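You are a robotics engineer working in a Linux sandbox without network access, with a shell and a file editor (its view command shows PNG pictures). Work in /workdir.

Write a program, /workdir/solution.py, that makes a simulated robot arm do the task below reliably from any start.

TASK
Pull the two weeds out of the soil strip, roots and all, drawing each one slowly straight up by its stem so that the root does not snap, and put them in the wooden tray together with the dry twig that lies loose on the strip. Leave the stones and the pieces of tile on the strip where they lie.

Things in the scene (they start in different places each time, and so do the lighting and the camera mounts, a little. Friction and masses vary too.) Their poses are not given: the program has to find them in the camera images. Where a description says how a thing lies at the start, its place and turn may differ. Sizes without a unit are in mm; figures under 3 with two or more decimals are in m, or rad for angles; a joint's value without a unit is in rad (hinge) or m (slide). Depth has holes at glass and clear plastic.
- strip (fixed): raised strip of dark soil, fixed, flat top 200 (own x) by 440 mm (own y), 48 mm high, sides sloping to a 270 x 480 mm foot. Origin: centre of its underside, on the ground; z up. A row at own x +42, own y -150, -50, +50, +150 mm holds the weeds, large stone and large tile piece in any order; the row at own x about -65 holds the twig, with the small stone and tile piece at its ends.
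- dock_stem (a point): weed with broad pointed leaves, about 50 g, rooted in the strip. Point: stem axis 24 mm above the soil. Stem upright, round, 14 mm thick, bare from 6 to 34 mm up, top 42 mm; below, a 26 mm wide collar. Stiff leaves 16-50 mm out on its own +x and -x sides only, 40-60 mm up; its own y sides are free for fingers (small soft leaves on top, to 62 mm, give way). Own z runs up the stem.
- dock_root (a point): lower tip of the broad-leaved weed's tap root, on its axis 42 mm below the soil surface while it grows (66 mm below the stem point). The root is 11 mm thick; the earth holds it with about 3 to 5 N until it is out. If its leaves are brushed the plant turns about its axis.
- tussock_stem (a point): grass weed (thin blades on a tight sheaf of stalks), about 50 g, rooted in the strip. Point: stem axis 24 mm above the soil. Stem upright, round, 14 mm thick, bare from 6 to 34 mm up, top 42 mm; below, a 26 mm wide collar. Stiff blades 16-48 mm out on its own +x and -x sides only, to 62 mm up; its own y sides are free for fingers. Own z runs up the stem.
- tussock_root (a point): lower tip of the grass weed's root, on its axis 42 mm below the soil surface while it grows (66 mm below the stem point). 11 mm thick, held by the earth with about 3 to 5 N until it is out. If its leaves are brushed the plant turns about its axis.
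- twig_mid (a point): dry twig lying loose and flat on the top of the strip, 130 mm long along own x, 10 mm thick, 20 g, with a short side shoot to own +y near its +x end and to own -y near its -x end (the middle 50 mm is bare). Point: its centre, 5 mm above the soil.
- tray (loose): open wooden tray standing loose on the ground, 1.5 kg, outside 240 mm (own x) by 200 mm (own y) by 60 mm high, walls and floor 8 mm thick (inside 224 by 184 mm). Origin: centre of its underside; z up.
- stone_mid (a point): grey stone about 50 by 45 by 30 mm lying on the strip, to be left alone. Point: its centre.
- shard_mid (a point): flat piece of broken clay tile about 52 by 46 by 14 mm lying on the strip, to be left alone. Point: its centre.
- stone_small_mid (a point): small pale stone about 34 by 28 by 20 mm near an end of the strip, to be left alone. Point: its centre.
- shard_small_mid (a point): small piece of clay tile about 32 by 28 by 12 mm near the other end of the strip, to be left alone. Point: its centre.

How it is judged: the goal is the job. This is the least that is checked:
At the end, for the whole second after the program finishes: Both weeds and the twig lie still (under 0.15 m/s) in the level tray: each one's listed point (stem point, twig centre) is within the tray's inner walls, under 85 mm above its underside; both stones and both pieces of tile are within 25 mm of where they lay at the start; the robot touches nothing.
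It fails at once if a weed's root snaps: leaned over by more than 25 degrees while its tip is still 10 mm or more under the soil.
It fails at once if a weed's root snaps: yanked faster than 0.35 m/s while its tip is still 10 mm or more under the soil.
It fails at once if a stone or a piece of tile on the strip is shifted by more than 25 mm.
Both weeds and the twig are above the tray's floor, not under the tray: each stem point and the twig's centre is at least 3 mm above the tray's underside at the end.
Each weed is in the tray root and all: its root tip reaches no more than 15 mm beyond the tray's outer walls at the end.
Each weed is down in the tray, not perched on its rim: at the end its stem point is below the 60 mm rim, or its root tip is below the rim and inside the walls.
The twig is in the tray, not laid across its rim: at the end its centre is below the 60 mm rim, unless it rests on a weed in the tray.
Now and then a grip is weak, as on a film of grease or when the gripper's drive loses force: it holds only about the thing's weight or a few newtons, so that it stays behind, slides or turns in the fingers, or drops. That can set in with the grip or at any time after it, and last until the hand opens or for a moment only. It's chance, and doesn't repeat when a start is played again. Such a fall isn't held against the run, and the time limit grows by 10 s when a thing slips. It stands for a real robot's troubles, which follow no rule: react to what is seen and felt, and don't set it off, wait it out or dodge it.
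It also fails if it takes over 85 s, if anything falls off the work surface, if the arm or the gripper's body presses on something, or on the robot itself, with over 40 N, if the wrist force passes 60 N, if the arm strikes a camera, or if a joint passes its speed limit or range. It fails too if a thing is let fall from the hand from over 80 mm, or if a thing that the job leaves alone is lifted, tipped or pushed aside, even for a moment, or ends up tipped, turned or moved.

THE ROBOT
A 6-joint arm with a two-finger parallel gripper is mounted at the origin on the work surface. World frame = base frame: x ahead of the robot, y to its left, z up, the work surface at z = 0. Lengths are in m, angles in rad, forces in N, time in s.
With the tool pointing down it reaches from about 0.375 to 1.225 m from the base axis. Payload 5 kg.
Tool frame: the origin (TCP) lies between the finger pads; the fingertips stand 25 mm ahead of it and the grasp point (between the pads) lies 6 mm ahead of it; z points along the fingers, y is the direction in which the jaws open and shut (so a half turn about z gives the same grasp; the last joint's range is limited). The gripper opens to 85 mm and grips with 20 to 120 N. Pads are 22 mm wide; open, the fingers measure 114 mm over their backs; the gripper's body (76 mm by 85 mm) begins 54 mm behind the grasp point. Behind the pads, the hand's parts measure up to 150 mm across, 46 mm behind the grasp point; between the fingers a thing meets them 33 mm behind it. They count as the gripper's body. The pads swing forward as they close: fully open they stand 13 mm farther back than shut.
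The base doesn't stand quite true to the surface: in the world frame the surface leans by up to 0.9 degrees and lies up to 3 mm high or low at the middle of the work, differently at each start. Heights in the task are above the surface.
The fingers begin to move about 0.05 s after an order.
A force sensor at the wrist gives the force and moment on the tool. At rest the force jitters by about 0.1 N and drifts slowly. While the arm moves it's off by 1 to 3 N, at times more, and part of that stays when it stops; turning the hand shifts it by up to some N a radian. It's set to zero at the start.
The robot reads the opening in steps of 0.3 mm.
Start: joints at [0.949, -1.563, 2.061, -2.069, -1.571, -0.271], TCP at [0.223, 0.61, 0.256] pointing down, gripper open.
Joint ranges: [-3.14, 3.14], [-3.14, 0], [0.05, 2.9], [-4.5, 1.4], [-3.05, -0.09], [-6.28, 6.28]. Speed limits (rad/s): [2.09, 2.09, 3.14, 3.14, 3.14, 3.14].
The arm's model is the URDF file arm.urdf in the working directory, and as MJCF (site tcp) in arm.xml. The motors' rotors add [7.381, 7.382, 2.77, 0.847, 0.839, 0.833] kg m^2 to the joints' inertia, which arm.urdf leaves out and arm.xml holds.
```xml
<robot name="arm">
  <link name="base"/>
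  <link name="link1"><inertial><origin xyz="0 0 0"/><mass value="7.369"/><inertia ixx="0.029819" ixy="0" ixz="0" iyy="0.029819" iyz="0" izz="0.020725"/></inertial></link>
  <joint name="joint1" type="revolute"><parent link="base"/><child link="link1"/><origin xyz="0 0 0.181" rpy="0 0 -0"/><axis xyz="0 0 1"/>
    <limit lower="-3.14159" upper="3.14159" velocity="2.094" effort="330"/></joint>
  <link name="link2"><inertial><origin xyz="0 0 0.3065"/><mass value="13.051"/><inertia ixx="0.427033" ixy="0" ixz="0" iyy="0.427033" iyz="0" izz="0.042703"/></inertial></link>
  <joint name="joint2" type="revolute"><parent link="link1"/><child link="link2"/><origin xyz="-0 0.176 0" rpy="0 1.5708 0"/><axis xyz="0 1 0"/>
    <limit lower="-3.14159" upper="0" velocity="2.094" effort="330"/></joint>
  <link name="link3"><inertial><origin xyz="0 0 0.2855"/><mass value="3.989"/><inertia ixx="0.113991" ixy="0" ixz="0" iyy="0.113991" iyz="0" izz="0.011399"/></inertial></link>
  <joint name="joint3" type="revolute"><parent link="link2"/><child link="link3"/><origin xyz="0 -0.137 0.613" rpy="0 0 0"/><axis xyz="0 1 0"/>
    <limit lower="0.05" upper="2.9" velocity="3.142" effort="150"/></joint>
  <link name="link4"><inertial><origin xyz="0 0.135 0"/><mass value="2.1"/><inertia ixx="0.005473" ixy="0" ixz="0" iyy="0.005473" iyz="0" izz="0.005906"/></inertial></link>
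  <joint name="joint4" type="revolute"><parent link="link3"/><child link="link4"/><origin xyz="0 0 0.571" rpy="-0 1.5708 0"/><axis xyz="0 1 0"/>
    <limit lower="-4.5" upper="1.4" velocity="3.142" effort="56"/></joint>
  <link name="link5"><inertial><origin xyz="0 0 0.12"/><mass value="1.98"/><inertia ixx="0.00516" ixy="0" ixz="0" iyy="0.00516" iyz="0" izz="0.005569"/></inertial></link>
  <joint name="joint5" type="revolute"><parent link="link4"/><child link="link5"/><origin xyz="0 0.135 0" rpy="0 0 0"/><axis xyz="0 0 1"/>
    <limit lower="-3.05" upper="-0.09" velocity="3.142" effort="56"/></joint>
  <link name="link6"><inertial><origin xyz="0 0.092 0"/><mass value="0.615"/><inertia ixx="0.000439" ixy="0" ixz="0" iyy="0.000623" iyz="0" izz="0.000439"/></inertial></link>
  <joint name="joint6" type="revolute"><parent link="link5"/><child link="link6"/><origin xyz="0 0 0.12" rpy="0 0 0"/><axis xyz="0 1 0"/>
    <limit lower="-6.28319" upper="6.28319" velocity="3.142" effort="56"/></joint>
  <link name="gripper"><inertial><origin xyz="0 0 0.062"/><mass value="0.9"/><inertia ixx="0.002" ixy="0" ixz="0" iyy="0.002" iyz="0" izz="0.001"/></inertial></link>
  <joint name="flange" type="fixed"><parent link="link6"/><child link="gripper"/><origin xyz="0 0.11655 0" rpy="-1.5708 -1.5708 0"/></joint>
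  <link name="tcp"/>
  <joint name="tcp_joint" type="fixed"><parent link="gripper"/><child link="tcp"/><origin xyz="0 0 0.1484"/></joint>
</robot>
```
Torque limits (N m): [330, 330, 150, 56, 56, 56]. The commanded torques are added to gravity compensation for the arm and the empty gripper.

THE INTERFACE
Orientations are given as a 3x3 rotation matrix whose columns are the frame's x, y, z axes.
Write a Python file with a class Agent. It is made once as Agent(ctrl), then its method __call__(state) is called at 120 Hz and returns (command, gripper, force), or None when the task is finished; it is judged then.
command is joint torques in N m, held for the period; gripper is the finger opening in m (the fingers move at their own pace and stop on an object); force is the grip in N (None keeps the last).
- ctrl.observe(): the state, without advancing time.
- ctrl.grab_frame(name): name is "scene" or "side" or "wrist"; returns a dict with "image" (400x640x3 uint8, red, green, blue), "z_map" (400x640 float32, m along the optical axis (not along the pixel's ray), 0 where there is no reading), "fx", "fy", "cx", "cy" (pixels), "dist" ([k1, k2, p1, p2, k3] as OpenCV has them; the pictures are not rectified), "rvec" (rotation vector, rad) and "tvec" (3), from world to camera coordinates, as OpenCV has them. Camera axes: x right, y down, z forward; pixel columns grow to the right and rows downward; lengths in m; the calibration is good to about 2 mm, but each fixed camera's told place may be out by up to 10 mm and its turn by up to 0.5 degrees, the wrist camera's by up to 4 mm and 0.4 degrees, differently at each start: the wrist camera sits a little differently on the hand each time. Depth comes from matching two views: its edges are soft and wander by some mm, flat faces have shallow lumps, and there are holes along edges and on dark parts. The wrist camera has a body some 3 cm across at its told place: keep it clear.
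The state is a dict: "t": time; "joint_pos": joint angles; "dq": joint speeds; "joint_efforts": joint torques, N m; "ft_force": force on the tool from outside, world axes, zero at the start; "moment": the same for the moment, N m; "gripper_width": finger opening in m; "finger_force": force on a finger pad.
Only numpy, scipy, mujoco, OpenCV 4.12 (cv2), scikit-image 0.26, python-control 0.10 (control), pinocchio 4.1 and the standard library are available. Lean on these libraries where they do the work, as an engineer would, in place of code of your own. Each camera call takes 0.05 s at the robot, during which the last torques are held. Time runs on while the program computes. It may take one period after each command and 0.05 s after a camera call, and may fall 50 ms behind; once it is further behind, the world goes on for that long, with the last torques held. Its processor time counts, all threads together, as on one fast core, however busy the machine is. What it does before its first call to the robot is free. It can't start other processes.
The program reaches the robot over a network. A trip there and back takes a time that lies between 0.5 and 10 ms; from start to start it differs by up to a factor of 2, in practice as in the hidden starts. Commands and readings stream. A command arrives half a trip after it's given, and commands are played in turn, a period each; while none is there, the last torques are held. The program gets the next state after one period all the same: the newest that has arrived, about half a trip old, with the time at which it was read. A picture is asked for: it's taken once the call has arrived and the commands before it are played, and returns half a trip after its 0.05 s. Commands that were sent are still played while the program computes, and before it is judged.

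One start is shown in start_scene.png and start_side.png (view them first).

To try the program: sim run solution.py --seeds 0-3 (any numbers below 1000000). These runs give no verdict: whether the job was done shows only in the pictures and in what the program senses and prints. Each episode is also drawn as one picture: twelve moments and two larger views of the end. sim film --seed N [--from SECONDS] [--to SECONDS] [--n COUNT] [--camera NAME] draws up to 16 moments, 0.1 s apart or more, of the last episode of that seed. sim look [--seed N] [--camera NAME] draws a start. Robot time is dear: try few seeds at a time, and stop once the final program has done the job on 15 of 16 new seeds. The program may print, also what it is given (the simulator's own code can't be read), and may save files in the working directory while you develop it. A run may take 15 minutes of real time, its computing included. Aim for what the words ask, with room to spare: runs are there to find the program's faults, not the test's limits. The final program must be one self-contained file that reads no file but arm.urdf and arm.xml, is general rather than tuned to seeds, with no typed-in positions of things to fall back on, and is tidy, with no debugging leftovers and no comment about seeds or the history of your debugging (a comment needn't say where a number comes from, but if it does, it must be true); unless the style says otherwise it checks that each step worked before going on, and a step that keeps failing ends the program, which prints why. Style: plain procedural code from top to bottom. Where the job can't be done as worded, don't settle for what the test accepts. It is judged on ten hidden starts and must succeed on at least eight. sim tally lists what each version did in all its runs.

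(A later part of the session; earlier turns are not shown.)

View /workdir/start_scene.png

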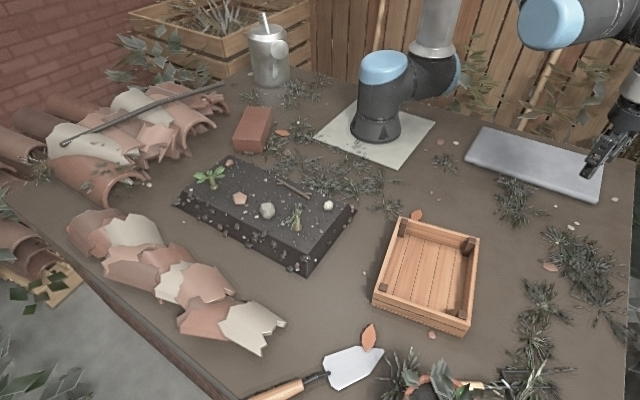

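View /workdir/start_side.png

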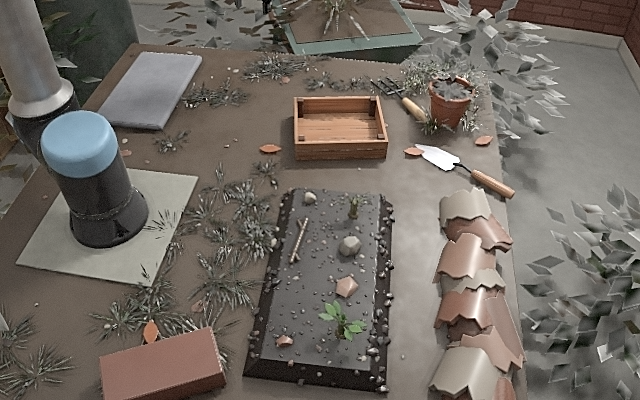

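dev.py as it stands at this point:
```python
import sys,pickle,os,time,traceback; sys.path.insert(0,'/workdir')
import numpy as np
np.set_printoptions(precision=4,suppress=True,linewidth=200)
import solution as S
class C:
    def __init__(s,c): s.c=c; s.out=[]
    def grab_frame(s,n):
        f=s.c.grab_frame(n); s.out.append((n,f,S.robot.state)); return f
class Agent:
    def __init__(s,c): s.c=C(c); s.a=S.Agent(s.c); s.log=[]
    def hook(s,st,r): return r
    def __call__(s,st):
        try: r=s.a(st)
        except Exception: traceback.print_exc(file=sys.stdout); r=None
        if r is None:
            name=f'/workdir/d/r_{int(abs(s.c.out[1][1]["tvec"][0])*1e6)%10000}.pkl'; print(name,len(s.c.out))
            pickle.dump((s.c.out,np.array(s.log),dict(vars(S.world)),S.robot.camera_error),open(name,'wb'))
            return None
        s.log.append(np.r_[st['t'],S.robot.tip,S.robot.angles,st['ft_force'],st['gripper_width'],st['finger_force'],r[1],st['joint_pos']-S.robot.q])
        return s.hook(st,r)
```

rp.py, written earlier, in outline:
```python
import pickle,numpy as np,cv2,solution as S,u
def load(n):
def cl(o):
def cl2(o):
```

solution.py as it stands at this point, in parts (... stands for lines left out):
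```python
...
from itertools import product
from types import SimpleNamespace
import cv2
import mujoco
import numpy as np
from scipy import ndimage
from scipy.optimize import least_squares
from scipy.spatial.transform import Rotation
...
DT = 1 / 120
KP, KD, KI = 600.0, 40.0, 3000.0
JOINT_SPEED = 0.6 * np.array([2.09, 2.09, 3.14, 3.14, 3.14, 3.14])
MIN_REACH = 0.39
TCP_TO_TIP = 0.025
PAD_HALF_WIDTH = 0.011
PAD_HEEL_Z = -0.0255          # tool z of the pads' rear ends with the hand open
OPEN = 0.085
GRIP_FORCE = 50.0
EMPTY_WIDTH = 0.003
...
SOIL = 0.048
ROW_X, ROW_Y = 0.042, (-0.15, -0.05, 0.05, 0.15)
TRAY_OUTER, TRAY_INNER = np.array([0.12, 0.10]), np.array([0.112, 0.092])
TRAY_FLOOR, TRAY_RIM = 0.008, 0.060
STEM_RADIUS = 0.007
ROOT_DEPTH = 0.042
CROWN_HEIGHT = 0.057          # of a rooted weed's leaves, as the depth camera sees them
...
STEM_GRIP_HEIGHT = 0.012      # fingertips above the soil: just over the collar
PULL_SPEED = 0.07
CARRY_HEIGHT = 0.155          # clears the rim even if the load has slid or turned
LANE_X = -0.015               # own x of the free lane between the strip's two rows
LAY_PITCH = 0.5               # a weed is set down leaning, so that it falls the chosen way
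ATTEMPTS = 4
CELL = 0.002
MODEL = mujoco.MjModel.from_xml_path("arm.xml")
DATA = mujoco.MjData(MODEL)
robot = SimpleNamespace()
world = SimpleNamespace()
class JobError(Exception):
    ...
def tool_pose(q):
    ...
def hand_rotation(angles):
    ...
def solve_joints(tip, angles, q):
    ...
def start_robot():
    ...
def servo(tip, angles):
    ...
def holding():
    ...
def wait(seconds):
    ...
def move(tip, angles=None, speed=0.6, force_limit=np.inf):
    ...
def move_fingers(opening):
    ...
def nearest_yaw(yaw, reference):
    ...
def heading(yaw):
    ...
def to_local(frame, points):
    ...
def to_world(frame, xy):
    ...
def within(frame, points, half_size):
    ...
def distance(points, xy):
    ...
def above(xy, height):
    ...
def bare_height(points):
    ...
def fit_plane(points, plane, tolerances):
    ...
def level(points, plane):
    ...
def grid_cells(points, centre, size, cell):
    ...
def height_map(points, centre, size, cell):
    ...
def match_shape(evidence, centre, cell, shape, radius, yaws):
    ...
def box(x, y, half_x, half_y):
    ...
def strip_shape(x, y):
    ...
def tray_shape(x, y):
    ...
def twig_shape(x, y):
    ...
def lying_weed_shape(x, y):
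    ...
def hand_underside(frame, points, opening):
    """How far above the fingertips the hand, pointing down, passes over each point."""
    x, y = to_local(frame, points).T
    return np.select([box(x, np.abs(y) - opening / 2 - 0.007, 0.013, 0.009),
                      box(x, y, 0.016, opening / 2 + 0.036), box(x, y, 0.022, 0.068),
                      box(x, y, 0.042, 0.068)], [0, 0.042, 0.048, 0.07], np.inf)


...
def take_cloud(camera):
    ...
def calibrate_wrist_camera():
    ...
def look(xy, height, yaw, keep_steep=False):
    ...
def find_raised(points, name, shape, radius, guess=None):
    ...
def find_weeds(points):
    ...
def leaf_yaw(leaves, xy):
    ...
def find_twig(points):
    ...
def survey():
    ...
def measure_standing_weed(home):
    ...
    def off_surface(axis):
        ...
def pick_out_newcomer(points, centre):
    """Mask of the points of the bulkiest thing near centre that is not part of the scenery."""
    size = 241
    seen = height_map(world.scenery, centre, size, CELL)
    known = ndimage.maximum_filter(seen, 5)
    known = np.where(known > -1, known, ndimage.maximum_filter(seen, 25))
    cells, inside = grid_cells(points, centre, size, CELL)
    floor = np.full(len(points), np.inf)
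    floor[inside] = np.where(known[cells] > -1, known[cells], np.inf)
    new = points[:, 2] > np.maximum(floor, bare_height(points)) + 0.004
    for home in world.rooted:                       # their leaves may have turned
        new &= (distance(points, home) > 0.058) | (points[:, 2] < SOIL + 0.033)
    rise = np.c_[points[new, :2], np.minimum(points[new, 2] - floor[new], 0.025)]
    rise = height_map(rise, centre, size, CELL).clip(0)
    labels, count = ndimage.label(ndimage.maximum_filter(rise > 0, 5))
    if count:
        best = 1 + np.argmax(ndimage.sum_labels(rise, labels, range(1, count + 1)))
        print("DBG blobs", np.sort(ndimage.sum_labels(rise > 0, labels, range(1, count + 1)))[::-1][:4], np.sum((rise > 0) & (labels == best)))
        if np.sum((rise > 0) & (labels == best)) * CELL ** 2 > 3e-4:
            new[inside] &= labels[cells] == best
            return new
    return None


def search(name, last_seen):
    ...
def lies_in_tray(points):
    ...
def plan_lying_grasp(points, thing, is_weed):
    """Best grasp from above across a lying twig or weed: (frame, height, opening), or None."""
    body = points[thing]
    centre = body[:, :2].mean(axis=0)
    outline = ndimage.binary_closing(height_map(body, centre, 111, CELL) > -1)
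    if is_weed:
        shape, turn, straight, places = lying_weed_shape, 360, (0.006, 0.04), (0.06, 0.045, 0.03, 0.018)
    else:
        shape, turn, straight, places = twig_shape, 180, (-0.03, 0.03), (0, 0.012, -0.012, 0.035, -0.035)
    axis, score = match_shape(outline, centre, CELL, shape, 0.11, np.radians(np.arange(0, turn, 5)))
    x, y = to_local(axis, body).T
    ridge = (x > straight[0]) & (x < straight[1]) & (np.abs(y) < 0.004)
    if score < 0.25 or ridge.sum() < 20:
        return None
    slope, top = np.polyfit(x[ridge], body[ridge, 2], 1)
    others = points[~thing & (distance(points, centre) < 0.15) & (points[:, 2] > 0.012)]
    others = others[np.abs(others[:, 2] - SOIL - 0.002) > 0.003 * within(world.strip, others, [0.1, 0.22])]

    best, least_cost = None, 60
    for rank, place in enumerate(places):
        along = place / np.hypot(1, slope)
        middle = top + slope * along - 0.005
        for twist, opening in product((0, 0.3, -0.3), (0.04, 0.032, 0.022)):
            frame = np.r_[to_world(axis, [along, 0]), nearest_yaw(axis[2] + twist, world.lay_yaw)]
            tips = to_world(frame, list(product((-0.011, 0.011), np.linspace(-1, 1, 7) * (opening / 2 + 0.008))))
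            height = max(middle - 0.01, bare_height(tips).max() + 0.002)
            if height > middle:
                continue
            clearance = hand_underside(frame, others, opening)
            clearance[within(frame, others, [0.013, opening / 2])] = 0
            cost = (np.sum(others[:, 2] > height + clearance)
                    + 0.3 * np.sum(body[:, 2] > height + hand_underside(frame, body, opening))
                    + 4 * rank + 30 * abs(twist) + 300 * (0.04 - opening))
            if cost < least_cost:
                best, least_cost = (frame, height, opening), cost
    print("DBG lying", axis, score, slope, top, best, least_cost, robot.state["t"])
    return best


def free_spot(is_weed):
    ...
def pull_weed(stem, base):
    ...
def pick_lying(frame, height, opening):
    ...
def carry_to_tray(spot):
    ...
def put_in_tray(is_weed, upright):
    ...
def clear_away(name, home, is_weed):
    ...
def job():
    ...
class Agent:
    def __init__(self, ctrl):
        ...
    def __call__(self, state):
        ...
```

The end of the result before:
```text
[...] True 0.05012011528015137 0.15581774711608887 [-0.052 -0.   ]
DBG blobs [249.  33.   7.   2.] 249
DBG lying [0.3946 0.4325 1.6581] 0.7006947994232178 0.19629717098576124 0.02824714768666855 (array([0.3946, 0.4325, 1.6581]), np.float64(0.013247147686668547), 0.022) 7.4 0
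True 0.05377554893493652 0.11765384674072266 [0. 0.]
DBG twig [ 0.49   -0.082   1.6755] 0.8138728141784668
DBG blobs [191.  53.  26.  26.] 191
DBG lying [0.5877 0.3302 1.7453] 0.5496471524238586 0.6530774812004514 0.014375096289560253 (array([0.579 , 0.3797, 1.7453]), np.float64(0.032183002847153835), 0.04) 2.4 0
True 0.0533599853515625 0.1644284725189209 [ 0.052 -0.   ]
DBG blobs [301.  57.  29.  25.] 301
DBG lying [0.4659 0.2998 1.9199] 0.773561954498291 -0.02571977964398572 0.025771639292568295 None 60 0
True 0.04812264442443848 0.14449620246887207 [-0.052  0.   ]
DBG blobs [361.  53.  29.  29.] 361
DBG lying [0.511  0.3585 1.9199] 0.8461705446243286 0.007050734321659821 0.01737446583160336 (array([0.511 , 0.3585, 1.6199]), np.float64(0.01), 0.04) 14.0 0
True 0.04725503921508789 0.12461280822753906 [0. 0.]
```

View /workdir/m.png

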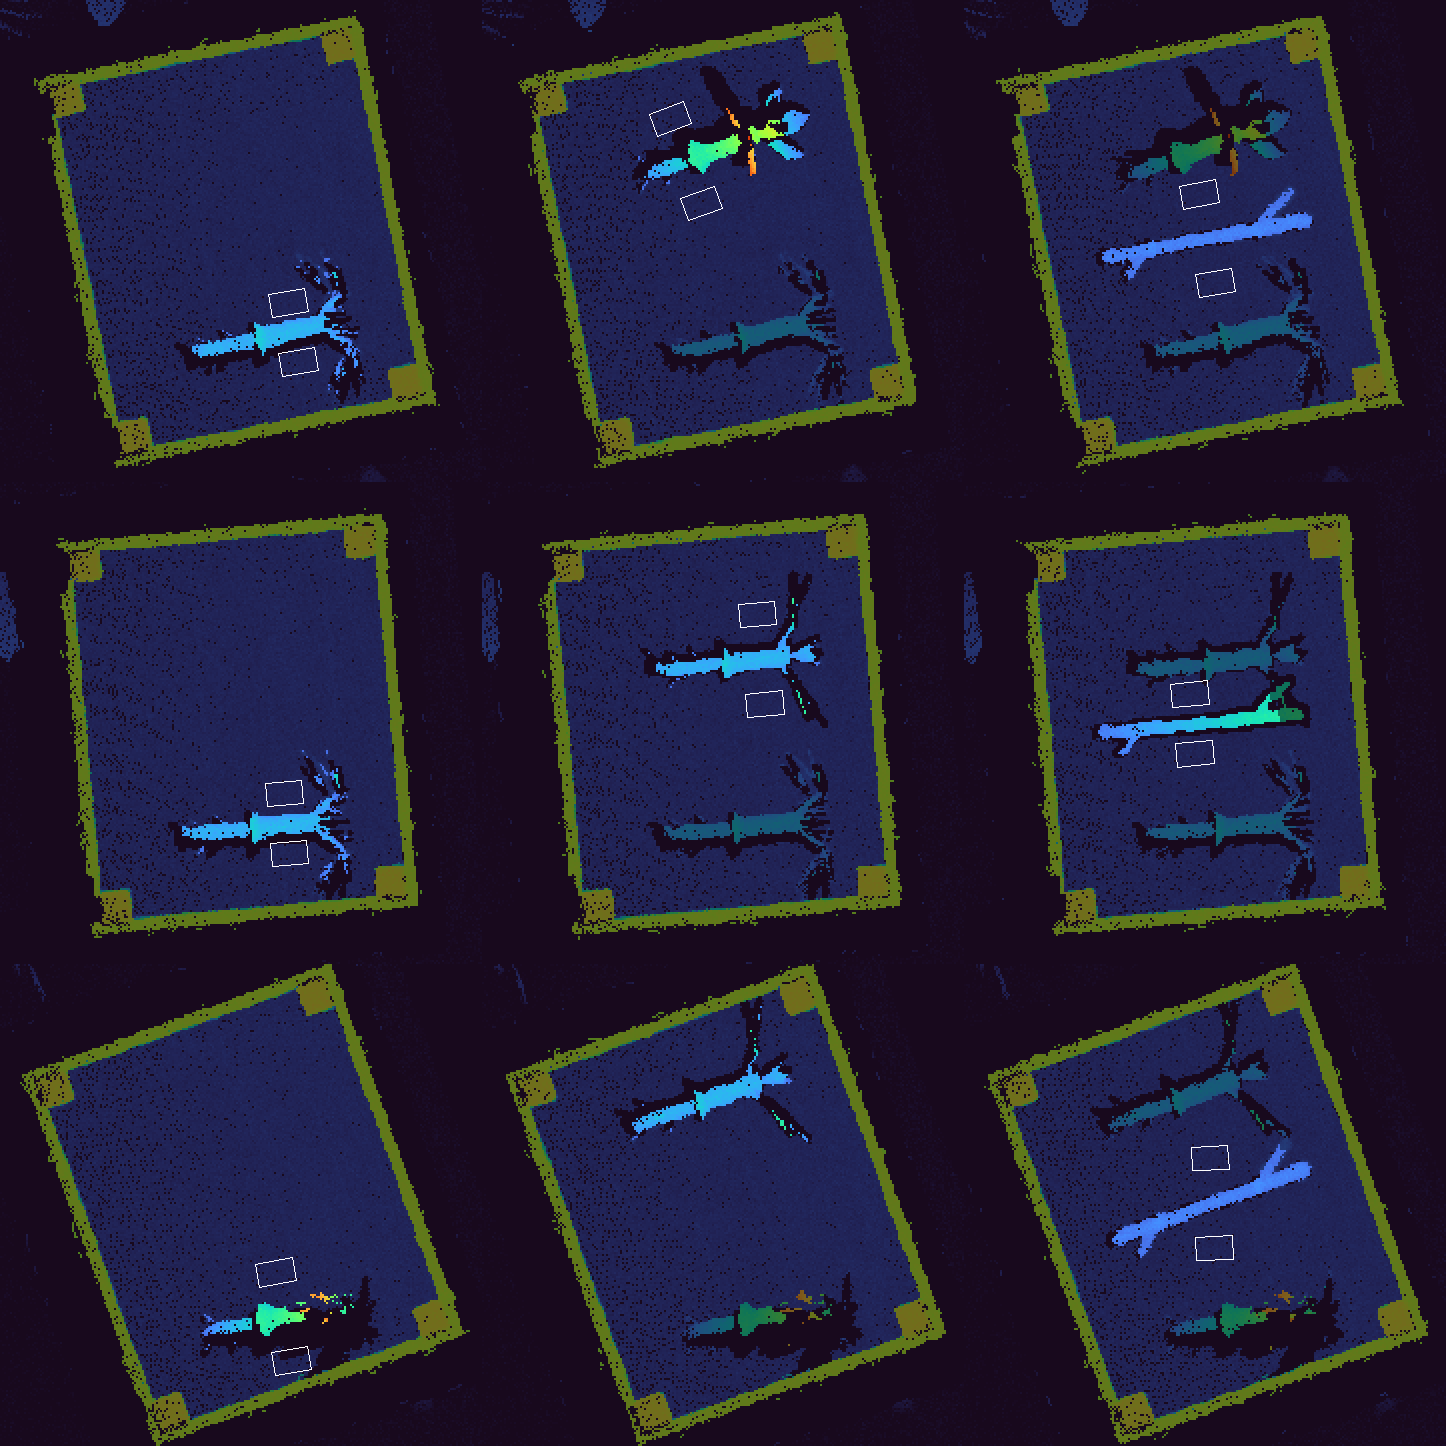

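```bash
cd /workdir; python3 - <<'E'
s=open('solution.py').read()
def rep(a,b):
    global s
    assert s.count(a)==1,a
    s=s.replace(a,b)
rep('''box(x, y, 0.016, opening / 2 + 0.036), box(x, y, 0.022, 0.068),
                      box(x, y, 0.042, 0.068)], [0, 0.042, 0.048, 0.07], np.inf)''','''box(x, y, 0.016, opening / 2 + 0.024),
                      box(x, y, 0.022, opening / 2 + 0.035),
                      box(x, y, 0.042, 0.068)], [0, 0.042, 0.05, 0.07], np.inf)''')
rep('''    for home in world.rooted:  ''','''    walls = within(world.tray, points, TRAY_OUTER + 0.005) & ~within(world.tray, points, TRAY_INNER - 0.006)
    new &= ~walls | (points[:, 2] > TRAY_RIM + 0.005)
    for home in world.rooted:  ''')
rep("> 3e-4","> 4e-4")
rep('''    slope, top = np.polyfit(x[ridge], body[ridge, 2], 1)
''','''    slope, top = np.polyfit(x[ridge], body[ridge, 2], 1)
    if is_weed and slope > 0.3:                     # propped up, with leaves over its stem
        places = places[1:]
''')
open('solution.py','w').write(s)
E
cat > inj.py <<'E'
import sys,json; sys.path.insert(0,'/workdir')
import dev, numpy as np
S=dev.S
class Agent(dev.Agent):
    n=0; was=False; until=-1; fired=False
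    def hook(s,st,r):
        if not hasattr(s,'plan'):
            plans=json.load(open('/workdir/plan.json')); s.plan=None
        if s.plan is None and len(s.c.out)>2:
            import glob
            k=0
            while True:
                try: open(f'/workdir/d/lock{k}','x'); break
                except FileExistsError: k+=1
            s.plan=json.load(open('/workdir/plan.json'))[k]; print('PLAN',s.plan)
        closed=r[1]==0
        if closed and not s.was: s.n+=1; s.z0=S.robot.tip[2]; s.fired=False
        s.was=closed
        ev=(s.plan or {}).get(str(s.n))
        if closed and ev and not s.fired:
            kind,v,dur=ev; tip=S.robot.tip
            if kind=='rise': go=tip[2]-s.z0>v
            if kind=='lane': l=S.to_local(S.world.strip,tip); go=abs(l[0]-S.LANE_X)<.004 and tip[2]-s.z0>.05 and l[1]>v
            if kind=='tray': go=S.within(S.world.tray,tip,S.TRAY_OUTER+v)
            if go: s.fired=True; s.until=st['t']+dur; print('INJECT',ev,st['t'])
        if st['t']<s.until: return r[0],0.03,r[2]
        return r
E
cat > plan.json <<'E'
[{"1":["rise",0.0005,1.6],"3":["lane",-0.3,0.3]},{"1":["rise",0.02,1.2],"4":["rise",0.05,0.3]},{"1":["rise",0.07,0.3],"3":["tray",0.07,0.3]}]
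E
rm -f d/lock* d/r_*; sim run inj.py --seeds 3-5
```

```text
seed 3: ran (55.4 s, 0.58 s of it while the program computed)
  peaks (forces smoothed over 0.04 s; joint_speed as a share of its limit): {'wrist_N': 7.13, 'joint_speed': 0.59}
  printed:
    PLAN {'1': ['rise', 0.02, 1.2], '4': ['rise', 0.05, 0.3]}
    DBG twig [ 0.447  -0.131   1.6755] 0.7689223289489746
    DBG stem 639 283 0.0006924275997036919 [ 0.0396 -0.0507] [ 0.0063 -0.0186] 5.3
    DBG grip 0.012328 [-0.2818 -0.9258 -0.1887] 7.4667
    INJECT ['rise', 0.02, 1.2] 8.3083
    The first weed is not in the hand at 10.0 s; looking for it.
    DBG stem 571 331 0.025746761247838798 [ 0.0378 -0.0512] [-0.0018 -0.0247] 11.425
    DBG grip 0.012328 [-0.2195 -0.0452  0.7483] 13.675
    DBG down True 0.012328 [-0.4745  0.0435 -1.0293] 20.475
    DBG blobs [321.   8.   1.   1.] 321
    The first weed is in the tray.
    DBG stem 755 311 0.0 [ 0.0399 -0.1505] [-0.0197 -0.0111] 25.4417
    DBG grip 0.012328 [ 0.0273 -1.0477 -0.7983] 27.6167
    DBG down True 0.012328 [-0.1178 -0.091  -0.9988] 35.275
    DBG blobs [230.   8.   1.   1.] 230
    The second weed is in the tray.
    DBG blobs [389.  46.  29.  20.] 389
    DBG lying [ 0.4473 -0.1346  1.6581] 0.8487344980239868 0.0037220912060726245 0.0572211214874002 (array([ 0.4473, -0.1346,  1.6581]), np.float64(0.05), 0.022) 5.4 39.45
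    DBG grip 0.007504 [-0.2364 -0.0459  2.817 ] 42.15
    INJECT ['rise', 0.05, 0.3] 42.625
    The twig is not in the hand at 43.5 s; looking for it.
    DBG blobs [384.  42.  13.  11.] 384
    DBG lying [ 0.449  -0.131   1.6581] 0.7914143800735474 0.014057931654436579 0.057217992674004424 (array([ 0.449 , -0.131 ,  1.6581]), np.float64(0.05), 0.032) 2.4 44.0583
    DBG grip 0.007504 [0.1612 0.0332 1.9194] 46.65
    DBG down False 0.007504 [ 0.0616 -0.0619  3.8903] 52.025
    DBG blobs [263.   5.   1.   1.] 263
    The twig is in the tray.
    /workdir/d/r_4331.pkl 16
seed 4: ran (57.28 s, 0.64 s of it while the program computed)
  peaks (forces smoothed over 0.04 s; joint_speed as a share of its limit): {'wrist_N': 6.49, 'joint_speed': 0.6}
  printed:
    PLAN {'1': ['rise', 0.07, 0.3], '3': ['tray', 0.07, 0.3]}
    DBG twig [ 0.498  -0.122   1.4661] 0.8089909553527832
    DBG stem 612 258 0.00041520398772235817 [0.0423 0.0456] [ 0.0309 -0.0434] 5.0417
    DBG grip 0.012328 [0.7097 0.0221 0.1011] 7.225
    INJECT ['rise', 0.07, 0.3] 8.825
    The first weed is not in the hand at 9.8 s; looking for it.
    DBG stem 568 354 0.02556998417071933 [0.0418 0.046 ] [ 0.0176 -0.0328] 11.1917
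    DBG grip 0.012328 [0.0916 0.9773 1.9204] 13.35
    DBG down True 0.012328 [ 0.231   0.4337 -0.1587] 19.8167
    DBG blobs [317.  33.   2.   1.] 317
    The first weed is in the tray.
    DBG stem 626 255 0.0 [ 0.0412 -0.1543] [0.0006 0.0005] 24.6917
    DBG grip 0.012328 [-0.1306  0.2299  0.035 ] 26.8833
    INJECT ['tray', 0.07, 0.3] 31.9333
    The second weed is not in the hand at 32.6 s; looking for it.
    DBG blobs [225.  34.   9.   3.] 225
    DBG blobs [350. 274. 103.  27.] 350
    DBG lying [0.5425 0.2817 5.0615] 0.7804279327392578 0.001120426405344411 0.017097473880151214 (array([0.563 , 0.2253, 1.9199]), np.float64(0.00216469942227592), 0.04) 0.0 34.0667
    DBG grip 0.012060000000000001 [0.4202 0.3272 2.2699] 37.2417
    DBG down True 0.012060000000000001 [ 0.5905 -0.268  -0.5498] 41.7
    DBG blobs [358.  32.   4.   2.] 358
    The second weed is in the tray.
    DBG blobs [379.  18.  17.  10.] 379
    DBG lying [ 0.4969 -0.119   1.4835] 0.8266004920005798 0.012889940124169951 0.0572674657002642 (array([ 0.4969, -0.119 ,  1.4835]), np.float64(0.05), 0.022) 5.4 45.8333
    DBG grip 0.007504 [0.5063 0.4401 2.8244] 48.4583
    DBG down False 0.007504 [0.6053 0.4144 1.9502] 53.8917
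    DBG blobs [352.  31.   4.   3.] 352
    The twig is in the tray.
    /workdir/d/r_7801.pkl 17
seed 5: ran (65.14 s, 0.77 s of it while the program computed)
  peaks (forces smoothed over 0.04 s; joint_speed as a share of its limit): {'wrist_N': 3.75, 'joint_speed': 0.6}
  printed:
    PLAN {'1': ['rise', 0.0005, 1.6], '3': ['lane', -0.3, 0.3]}
    DBG twig [ 0.539  -0.072   1.6755] 0.8181873559951782
    DBG stem 575 202 0.0007883620244280368 [0.0392 0.15  ] [ 0.0415 -0.058 ] 5.2083
    DBG grip 0.012328 [ 0.5001 -0.1805 -0.2662] 7.375
    INJECT ['rise', 0.0005, 1.6] 7.5833
    The first weed is not in the hand at 9.9 s; looking for it.
    DBG stem 552 209 0.0016066903009030256 [0.0387 0.1507] [-0.0021  0.0057] 11.3333
    DBG grip 0.012328 [ 0.4832 -0.8746 -0.0536] 13.5083
    DBG down True 0.012328 [ 0.1126 -0.1116 -0.5584] 20.1583
    DBG blobs [297.  82.   8.   4.] 297
    The first weed is in the tray.
    DBG stem 740 267 0.0 [0.0395 0.0505] [ 0.0285 -0.0276] 24.7583
    DBG grip 0.012596 [0.5605 0.0606 0.4405] 26.9333
    INJECT ['lane', -0.3, 0.3] 29.7583
    The second weed is not in the hand at 30.5 s; looking for it.
    DBG blobs [231.   9.   8.   2.] 231
    DBG blobs [330.  50.  29.  24.] 330
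    DBG lying [0.4642 0.0618 2.8798] 0.8031960129737854 -0.014395780015562487 0.017474102645773225 (array([0.4062, 0.0773, 2.8798]), np.float64(0.002), 0.04) 0.0 31.875
    DBG grip 0.012060000000000001 [ 0.2379 -1.0311  2.9803] 38.0167
    The second weed is not in the hand at 39.5 s; looking for it.
    DBG blobs [310.  52.  51.  37.] 310
    DBG lying [0.4632 0.0626 2.8798] 0.7604494690895081 -0.02464841941362895 0.0178625495330739 (array([0.4053, 0.0781, 2.8798]), np.float64(0.002), 0.04) 0.0 39.9333
    DBG grip 0.012060000000000001 [-0.1574 -0.4948  2.4828] 43.0833
    DBG down True 0.012060000000000001 [-0.0844 -0.2995 -0.5013] 49.1917
    DBG blobs [343.  84.   4.   2.] 343
    The second weed is in the tray.
    DBG blobs [394. 122.  84.  45.] 394
    DBG lying [ 0.5398 -0.0741  1.6581] 0.8789082169532776 0.0021522118504418556 0.05723104578612563 (array([ 0.5398, -0.0741,  1.6581]), np.float64(0.05), 0.032) 3.4 53.2583
    DBG grip 0.007504 [-0.256  -0.4487  2.2349] 55.875
    DBG down True 0.007504 [-0.0803 -0.2487 -0.2033] 61.6667
    DBG blobs [365.  85.   5.   4.] 365
    The twig is in the tray.
    /workdir/d/r_3134.pkl 18
seed 3 drawn, picture: /workdir/pics/film_12_3.png
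seed 4 drawn, picture: /workdir/pics/film_12_4.png
seed 5 drawn, picture: /workdir/pics/film_12_5.png
3 run
```

```bash
cd /workdir; sim film --seed 5 --from 29.5 --to 44.5 --n 16 --camera wrist; python3 -c "
from rp import *
out,log=load(3134)
for r in log[(log[:,0]>31.5)&(log[:,0]<39.8)][::12]: print(r[:12],np.abs(r[12:]).max().round(4))
print([(i,round(o[2]['t'],1)) for i,o in enumerate(out)])
"
```

View /workdir/pics/film_12_5.png

```text
picture: /workdir/pics/part_0_5.png
[31.5083  0.4218  0.1055  0.1887 -0.4357  0.     -1.7851 -2.2948 -0.27    0.085   0.      0.085 ] 0.0065
[31.6083  0.3978  0.0936  0.1885 -0.4357  0.     -2.3027 -1.8106 -0.0243  0.085   0.      0.085 ] 0.0025
[31.7083  0.3905  0.09    0.1885 -0.4357  0.     -0.6616 -1.1005 -0.318   0.085   0.      0.085 ] 0.0005
[31.8083  0.3903  0.0899  0.1885 -0.4357  0.      0.5016 -0.2922 -0.1383  0.085   0.      0.085 ] 0.0004
[32.1417  0.3903  0.0899  0.1885 -0.4356  0.      1.6677 -1.4343  0.5381  0.085   0.      0.04  ] 0.0056
[32.2417  0.3904  0.0899  0.1885 -0.4333  0.      0.3447 -0.0626 -0.0802  0.075   0.      0.04  ] 0.0006
[32.3417  0.3904  0.0899  0.1884 -0.4243  0.      0.9567 -0.405   0.2144  0.0611  0.      0.04  ] 0.0015
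[32.4417  0.3905  0.0898  0.1882 -0.405   0.      0.6202  0.0902  0.2305  0.0461  0.      0.04  ] 0.0019
[32.5417  0.3906  0.0897  0.1878 -0.3726  0.      0.6266 -0.4227  0.3409  0.0399  0.      0.04  ] 0.0034
[32.6417  0.3909  0.0895  0.1873 -0.3251  0.      0.427  -0.4711 -0.2193  0.0399  0.      0.04  ] 0.0048
[32.7417  0.3912  0.0892  0.1867 -0.261   0.      0.4918 -0.1854 -0.6014  0.0399  0.      0.04  ] 0.0063
[32.8417  0.3916  0.0889  0.1858 -0.1798  0.      1.3306  0.1897 -0.9084  0.0399  0.      0.04  ] 0.0078
[32.9417  0.392   0.0886  0.1847 -0.0814  0.      0.8322 -0.1382 -0.3262  0.0399  0.      0.04  ] 0.0092
[33.0417  0.3926  0.0881  0.1835  0.0338  0.      0.9273 -0.8355 -0.807   0.0399  0.      0.04  ] 0.0105
[33.1417  0.3932  0.0876  0.1821  0.1647  0.      0.3705 -1.0424  0.0307  0.0399  0.      0.04  ] 0.0118
[33.2417  0.3939  0.0871  0.1806  0.3102  0.      0.3494  0.5013  0.6083  0.0399  0.      0.04  ] 0.0129
[33.3417  0.3947  0.0865  0.1789  0.4682  0.      0.0424  0.2058  0.1428  0.0399  0.      0.04  ] 0.0139
[33.4417  0.3955  0.0858  0.1771  0.637   0.     -0.3984 -1.3069  0.6839  0.0399  0.      0.04  ] 0.0146
[33.5417  0.3963  0.0852  0.1753  0.814   0.     -0.2806 -1.1284  0.8834  0.0399  0.      0.04  ] 0.0152
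[33.6417  0.3972  0.0845  0.1733  0.997   0.      0.7514 -0.4276  0.498   0.0399  0.      0.04  ] 0.0155
[33.7417  0.3981  0.0838  0.1713  1.1831  0.      0.817  -0.4922  0.3973  0.0399  0.      0.04  ] 0.0157
[33.8417  0.399   0.083   0.1694  1.3699  0.     -0.63   -0.8076  0.436   0.0399  0.      0.04  ] 0.0156
[33.9417  0.3999  0.0823  0.1674  1.5545  0.     -0.0949 -1.0337  0.6006  0.0399  0.      0.04  ] 0.0152
[34.0417  0.4007  0.0817  0.1655  1.7343  0.     -0.1491 -0.4932  1.0619  0.0399  0.      0.04  ] 0.0147
[34.1417  0.4016  0.081   0.1637  1.9068  0.     -0.0818 -0.2736 -0.0942  0.0399  0.      0.04  ] 0.0139
[34.2417  0.4023  0.0804  0.162   2.0695  0.      0.3681  0.2415  0.3403  0.0399  0.      0.04  ] 0.013
[34.3417  0.4031  0.0798  0.1604  2.2205  0.     -0.1757 -0.1188  0.467   0.0399  0.      0.04  ] 0.0119
[34.4417  0.4037  0.0793  0.1589  2.3576  0.     -0.8532 -0.8575 -0.7602  0.0399  0.      0.04  ] 0.0107
[34.5417  0.4043  0.0788  0.1576  2.4795  0.     -0.1169  0.2188  0.2883  0.0399  0.      0.04  ] 0.0093
[34.6417  0.4048  0.0784  0.1565  2.585   0.      0.0772 -0.6072 -0.2043  0.0399  0.      0.04  ] 0.0079
[34.7417  0.4052  0.0781  0.1556  2.6734  0.     -0.0526 -1.0865  0.1115  0.0399  0.      0.04  ] 0.0065
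[34.8417  0.4056  0.0778  0.1548  2.7446  0.      0.2637 -0.7895 -0.456   0.0399  0.      0.04  ] 0.0051
[34.9417  0.4058  0.0776  0.1542  2.7989  0.      0.1129 -1.1289 -0.4808  0.0399  0.      0.04  ] 0.0037
[35.0417  0.406   0.0775  0.1538  2.8374  0.     -0.1557 -0.0225 -0.0469  0.0399  0.      0.04  ] 0.0024
[35.1417  0.4061  0.0774  0.1536  2.8618  0.      0.0136 -0.477   0.0737  0.0399  0.      0.04  ] 0.0014
[35.2417  0.4062  0.0773  0.1534  2.8747  0.      0.1079 -0.9241 -0.1209  0.0399  0.      0.04  ] 0.0006
[35.3417  0.4062  0.0773  0.1534  2.8793  0.     -0.146  -0.7485 -0.0649  0.0399  0.      0.04  ] 0.0001
[35.4417  0.4062  0.0773  0.1534  2.8798  0.     -0.0269 -0.5668 -0.0147  0.0399  0.      0.04  ] 0.0001
[35.5417  0.4062  0.0773  0.1534  2.8798  0.      0.0931 -0.406  -0.1078  0.0399  0.      0.04  ] 0.0001
[35.6417  0.4062  0.0773  0.1534  2.8798  0.     -0.164  -0.3588  0.1152  0.0399  0.      0.04  ] 0.0
[35.7417  0.4062  0.0773  0.1529  2.8798  0.     -0.1261 -0.6684  0.256   0.0399  0.      0.04  ] 0.0004
[35.8417  0.4062  0.0773  0.1495  2.8798  0.      0.3356 -0.9611  1.1562  0.0399  0.      0.04  ] 0.0016
[35.9417  0.4062  0.0773  0.1411  2.8798  0.      0.0812 -0.6381  1.5466  0.0399  0.      0.04  ] 0.003
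[36.0417  0.4062  0.0773  0.1275  2.8798  0.      0.0486  0.5951  0.4336  0.0399  0.      0.04  ] 0.0042
[36.1417  0.4062  0.0773  0.1099  2.8798  0.      0.2645  0.0922 -0.2851  0.0399  0.      0.04  ] 0.0051
[36.2417  0.4062  0.0773  0.0902  2.8798  0.      0.0909 -0.4483  1.0883  0.0399  0.      0.04  ] 0.0054
[36.3417  0.4062  0.0773  0.0706  2.8798  0.     -0.1597 -0.4593  0.0664  0.0399  0.      0.04  ] 0.0051
[36.4417  0.4062  0.0773  0.0536  2.8798  0.      0.4314 -0.5851 -0.1871  0.0399  0.      0.04  ] 0.0042
[36.5417  0.4062  0.0773  0.0409  2.8798  0.      0.2394 -0.7653 -0.0374  0.0399  0.      0.04  ] 0.0027
[36.6417  0.4062  0.0773  0.0333  2.8798  0.     -0.2627 -0.458  -0.7292  0.0399  0.      0.04  ] 0.0011
[36.7417  0.4062  0.0773  0.0306  2.8798  0.     -0.329  -0.7754 -0.1608  0.0399  0.      0.04  ] 0.0001
[36.8417  0.4062  0.0773  0.0303  2.8798  0.     -0.337  -0.7139  0.3815  0.0399  0.      0.04  ] 0.0002
[36.9417  0.4062  0.0773  0.0293  2.8798  0.     -0.035  -1.0428  0.4249  0.0399  0.      0.04  ] 0.0009
[37.0417  0.4062  0.0773  0.0258  2.8798  0.     -0.2684 -1.0972  0.656   0.0399  0.      0.04  ] 0.0018
[37.1417  0.4062  0.0773  0.02    2.8798  0.      0.2239 -0.3965 -0.0156  0.0399  0.      0.04  ] 0.0022
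[37.2417  0.4062  0.0773  0.013   2.8798  0.     -0.6833 -0.3915  0.9377  0.0399  0.      0.04  ] 0.0022
[37.3417  0.4062  0.0773  0.0067  2.8798  0.     -0.2599 -0.2041  0.2208  0.0399  0.      0.04  ] 0.0016
[37.4417  0.4062  0.0773  0.0023  2.8798  0.     -0.5033 -0.8449  0.069   0.0399  0.      0.04  ] 0.0007
[37.5417  0.4062  0.0773  0.0005  2.8798  0.      0.4422 -1.2019  0.0866  0.0399  0.      0.04  ] 0.0
[37.6417  0.4062  0.0773  0.0004  2.8798  0.      0.3603 -1.267   0.2059  0.0399  0.      0.    ] 0.0001
[37.7417  0.4062  0.0773  0.0004  2.8798  0.      0.5215 -1.4021 -0.0442  0.0306  0.      0.    ] 0.0001
[37.8417  0.4062  0.0773  0.0004  2.8798  0.      0.3578 -1.2931  0.0501  0.0155  0.      0.    ] 0.0001
[37.9417  0.4062  0.0773  0.0004  2.8798  0.      0.2105 -1.0568  1.921   0.0121 48.6995  0.    ] 0.0002
[38.0417  0.4062  0.0773  0.0004  2.8798  0.      0.3042 -0.9981  2.8403  0.0121 48.7089  0.    ] 0.0003
[38.1417  0.4062  0.0773  0.0014  2.8798  0.     -0.1868 -0.8396 -0.7727  0.0137  8.0462  0.    ] 0.0008
[38.2417  0.4062  0.0773  0.0055  2.8798  0.     -0.4331 -0.9655 -0.2457  0.0139  0.8281  0.    ] 0.002
[38.3417  0.4062  0.0773  0.0135  2.8798  0.      1.6408 -1.0927 -0.9402  0.0139  0.      0.    ] 0.0034
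[38.4417  0.4062  0.0773  0.0258  2.8798  0.     -0.0003 -0.7276 -0.4844  0.0019  0.      0.    ] 0.0046
[38.5417  0.4062  0.0773  0.0417  2.8798  0.     -0.9145 -1.8571 -1.0478  0.      0.      0.    ] 0.0054
[38.6417  0.4062  0.0773  0.0603  2.8798  0.      0.8266 -1.3304 -0.2351  0.      0.      0.    ] 0.0056
[38.7417  0.4062  0.0773  0.0802  2.8798  0.     -0.0945 -0.659  -0.8725  0.      0.      0.    ] 0.0054
[38.8417  0.4062  0.0773  0.0998  2.8798  0.     -0.575  -1.2917 -0.2334  0.      0.      0.    ] 0.0049
[38.9417  0.4062  0.0773  0.1177  2.8798  0.     -0.3812 -0.9621 -0.1089  0.      0.      0.    ] 0.004
[39.0417  0.4062  0.0773  0.1325  2.8798  0.      0.4322 -0.3025 -0.0004  0.      0.      0.    ] 0.0029
[39.1417  0.4062  0.0773  0.1434  2.8798  0.     -0.4273 -1.1994  0.9723  0.      0.      0.    ] 0.0018
[39.2417  0.4062  0.0773  0.15    2.8798  0.     -0.2039 -0.3575  1.0637  0.      0.      0.    ] 0.0009
[39.3417  0.4062  0.0773  0.1529  2.8798  0.     -0.5843 -0.2502  0.1072  0.      0.      0.    ] 0.0002
[39.4417  0.4062  0.0773  0.1534  2.8798  0.     -0.1926 -0.5085  0.1272  0.      0.      0.    ] 0.0
[39.5417  0.411   0.076   0.1581  2.8798  0.     -2.7761  0.7242 -1.964   0.0048  0.      0.085 ] 0.0033
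[39.6417  0.4274  0.0716  0.1746  2.8798  0.      0.1742  0.0323  0.6781  0.0196  0.      0.085 ] 0.004
[39.7417  0.4399  0.0683  0.1871  2.8798  0.      1.5229 -1.1916  2.4689  0.0346  0.      0.085 ] 0.0003
[(0, 0.1), (1, 0.3), (2, 0.5), (3, 1.7), (4, 3.4), (5, 4.4), (6, 5.2), (7, 10.5), (8, 11.3), (9, 22.3), (10, 23.9), (11, 24.8), (12, 30.9), (13, 31.9), (14, 39.9), (15, 51.4), (16, 53.3), (17, 63.7)]
```

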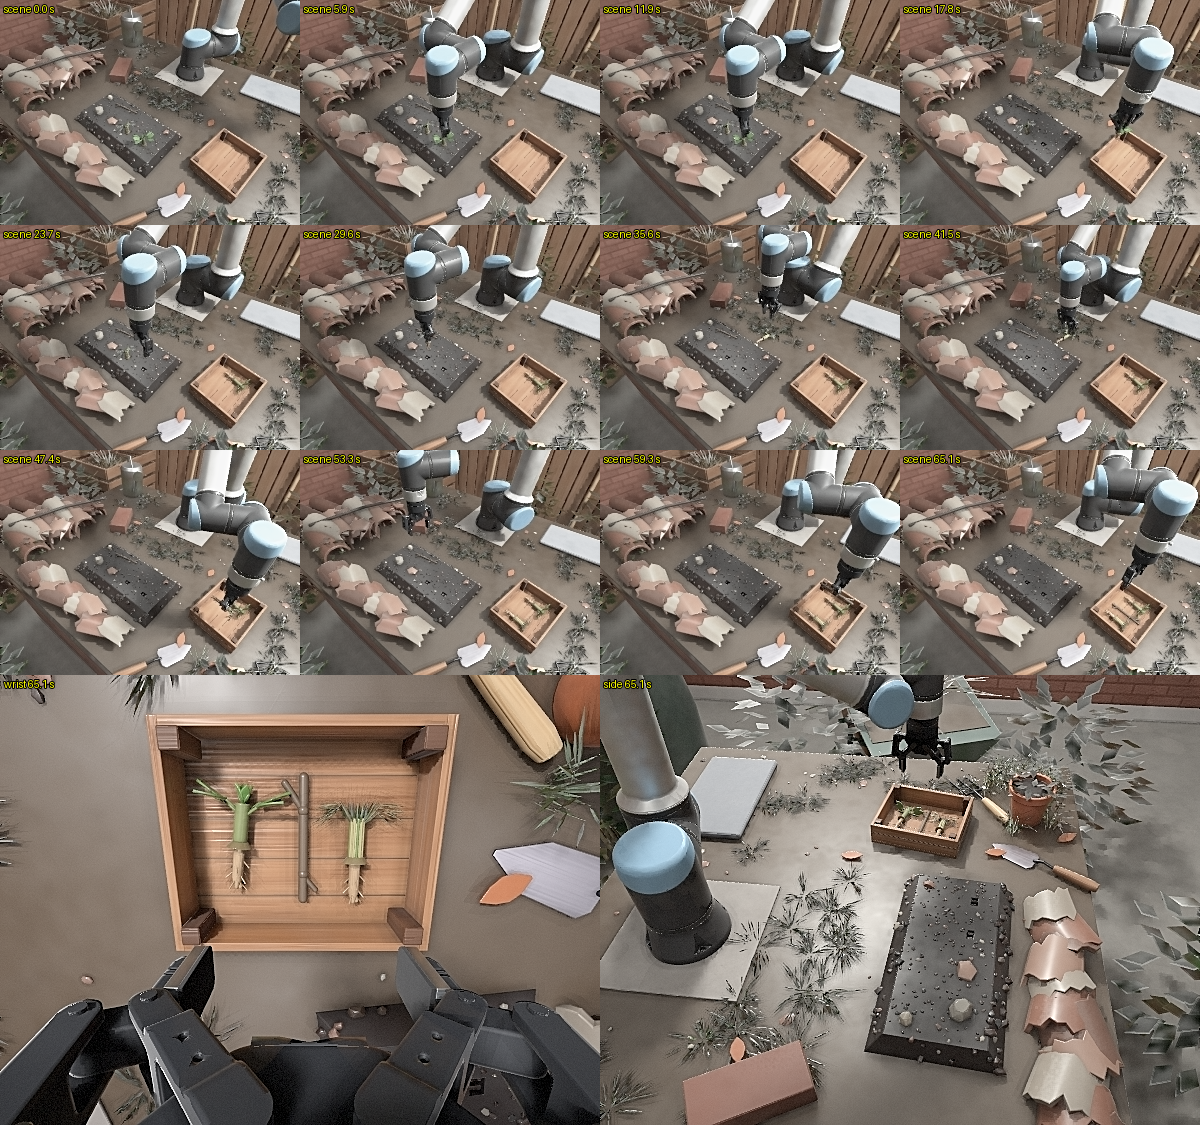

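```bash
cd /workdir; cat > t3.py <<'E'
from rp import *
import inspect
src=inspect.getsource(S.pick_out_newcomer).replace("    labels, count","    global NEW; NEW=new.copy()\n    labels, count"); exec(src,vars(S))
ims=[]
for n,idx in ((3134,(9,13,16)),(7801,(9,12,13))):
    out,log=load(n); S.world.rooted=[]
    S.world.scenery=np.vstack([cl2(out[3]),cl2(out[4])])
    for i in idx:
        p=cl2(out[i]); tcp,R=S.tool_pose(out[i][2]['joint_pos']); c=tcp[:2]+.036*R[:2,0]
        S.pick_out_newcomer(p,c)
        H=S.height_map(p,c,241,.002); im=cv2.applyColorMap((H*255/.11).clip(0,255).astype(np.uint8),cv2.COLORMAP_TURBO)//2
        im[S.height_map(p[S.NEW],c,241,.002)>-1]=255; ims.append(im.repeat(2,0).repeat(2,1))
cv2.imwrite('m.png',np.vstack([np.hstack(ims[:3]),np.hstack(ims[3:])]))
q=np.array([0,-1.5,2,-2,-1.57,0])
for r in np.arange(.5,.24,-.02):
    o=[]
    for z in (0,.05,.19):
        for _ in range(5): q=S.solve_joints(np.array([r,0,z]),[0,0],q)
        o.append(q[1:4])
    print(round(r,2),o)
E
python3 t3.py
```

View /workdir/m.png

```text
DBG blobs [296.  82.   8.   4.] 296
DBG blobs [331.  54.  25.  24.] 331
DBG blobs [122.  84.  45.  20.] 122
DBG blobs [316.  34.   1.   1.] 316
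DBG blobs [319. 230.  33.   8.] 319
DBG blobs [352. 274. 105.  24.] 352
0.5 [array([-1.4522,  2.5181, -2.6367]), array([-1.5667,  2.486 , -2.4901]), array([-1.7981,  2.3478, -2.1204])]
0.48 [array([-1.4817,  2.5544, -2.6435]), array([-1.6023,  2.5207, -2.4892]), array([-1.8407,  2.3772, -2.1073])]
0.46 [array([-1.5127,  2.5905, -2.6486]), array([-1.6399,  2.555 , -2.4859]), array([-1.8851,  2.4057, -2.0914])]
0.44 [array([-1.5455,  2.6265, -2.6518]), array([-1.6801,  2.5889, -2.4796]), array([-1.9318,  2.4334, -2.0724])]
0.42 [array([-1.5807,  2.6623, -2.6524]), array([-1.7233,  2.6223, -2.4698]), array([-1.981 ,  2.4601, -2.0498])]
0.4 [array([-1.6188,  2.6979, -2.6499]), array([-1.7702,  2.6552, -2.4558]), array([-2.0329,  2.4856, -2.0235])]
0.38 [array([-1.6607,  2.7333, -2.6433]), array([-1.8218,  2.6875, -2.4365]), array([-2.088 ,  2.51  , -1.9928])]
0.36 [array([-1.7076,  2.7684, -2.6315]), array([-1.8791,  2.719 , -2.4107]), array([-2.1465,  2.533 , -1.9573])]
0.34 [array([-1.7612,  2.8031, -2.6126]), array([-1.9437,  2.7495, -2.3766]), array([-2.2089,  2.5545, -1.9164])]
0.32 [array([-1.8241,  2.8372, -2.5839]), array([-2.0175,  2.7788, -2.332 ]), array([-2.2756,  2.5742, -1.8694])]
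0.3 [array([-1.9002,  2.8704, -2.5411]), array([-2.1033,  2.8063, -2.2738]), array([-2.3474,  2.592 , -1.8155])]
0.28 [array([-1.9957,  2.9021, -2.4772]), array([-2.2046,  2.8316, -2.1977]), array([-2.4247,  2.6075, -1.7536])]
0.26 [array([-2.1209,  2.931 , -2.3809]), array([-2.3262,  2.8535, -2.0981]), array([-2.5086,  2.6204, -1.6825])]
```

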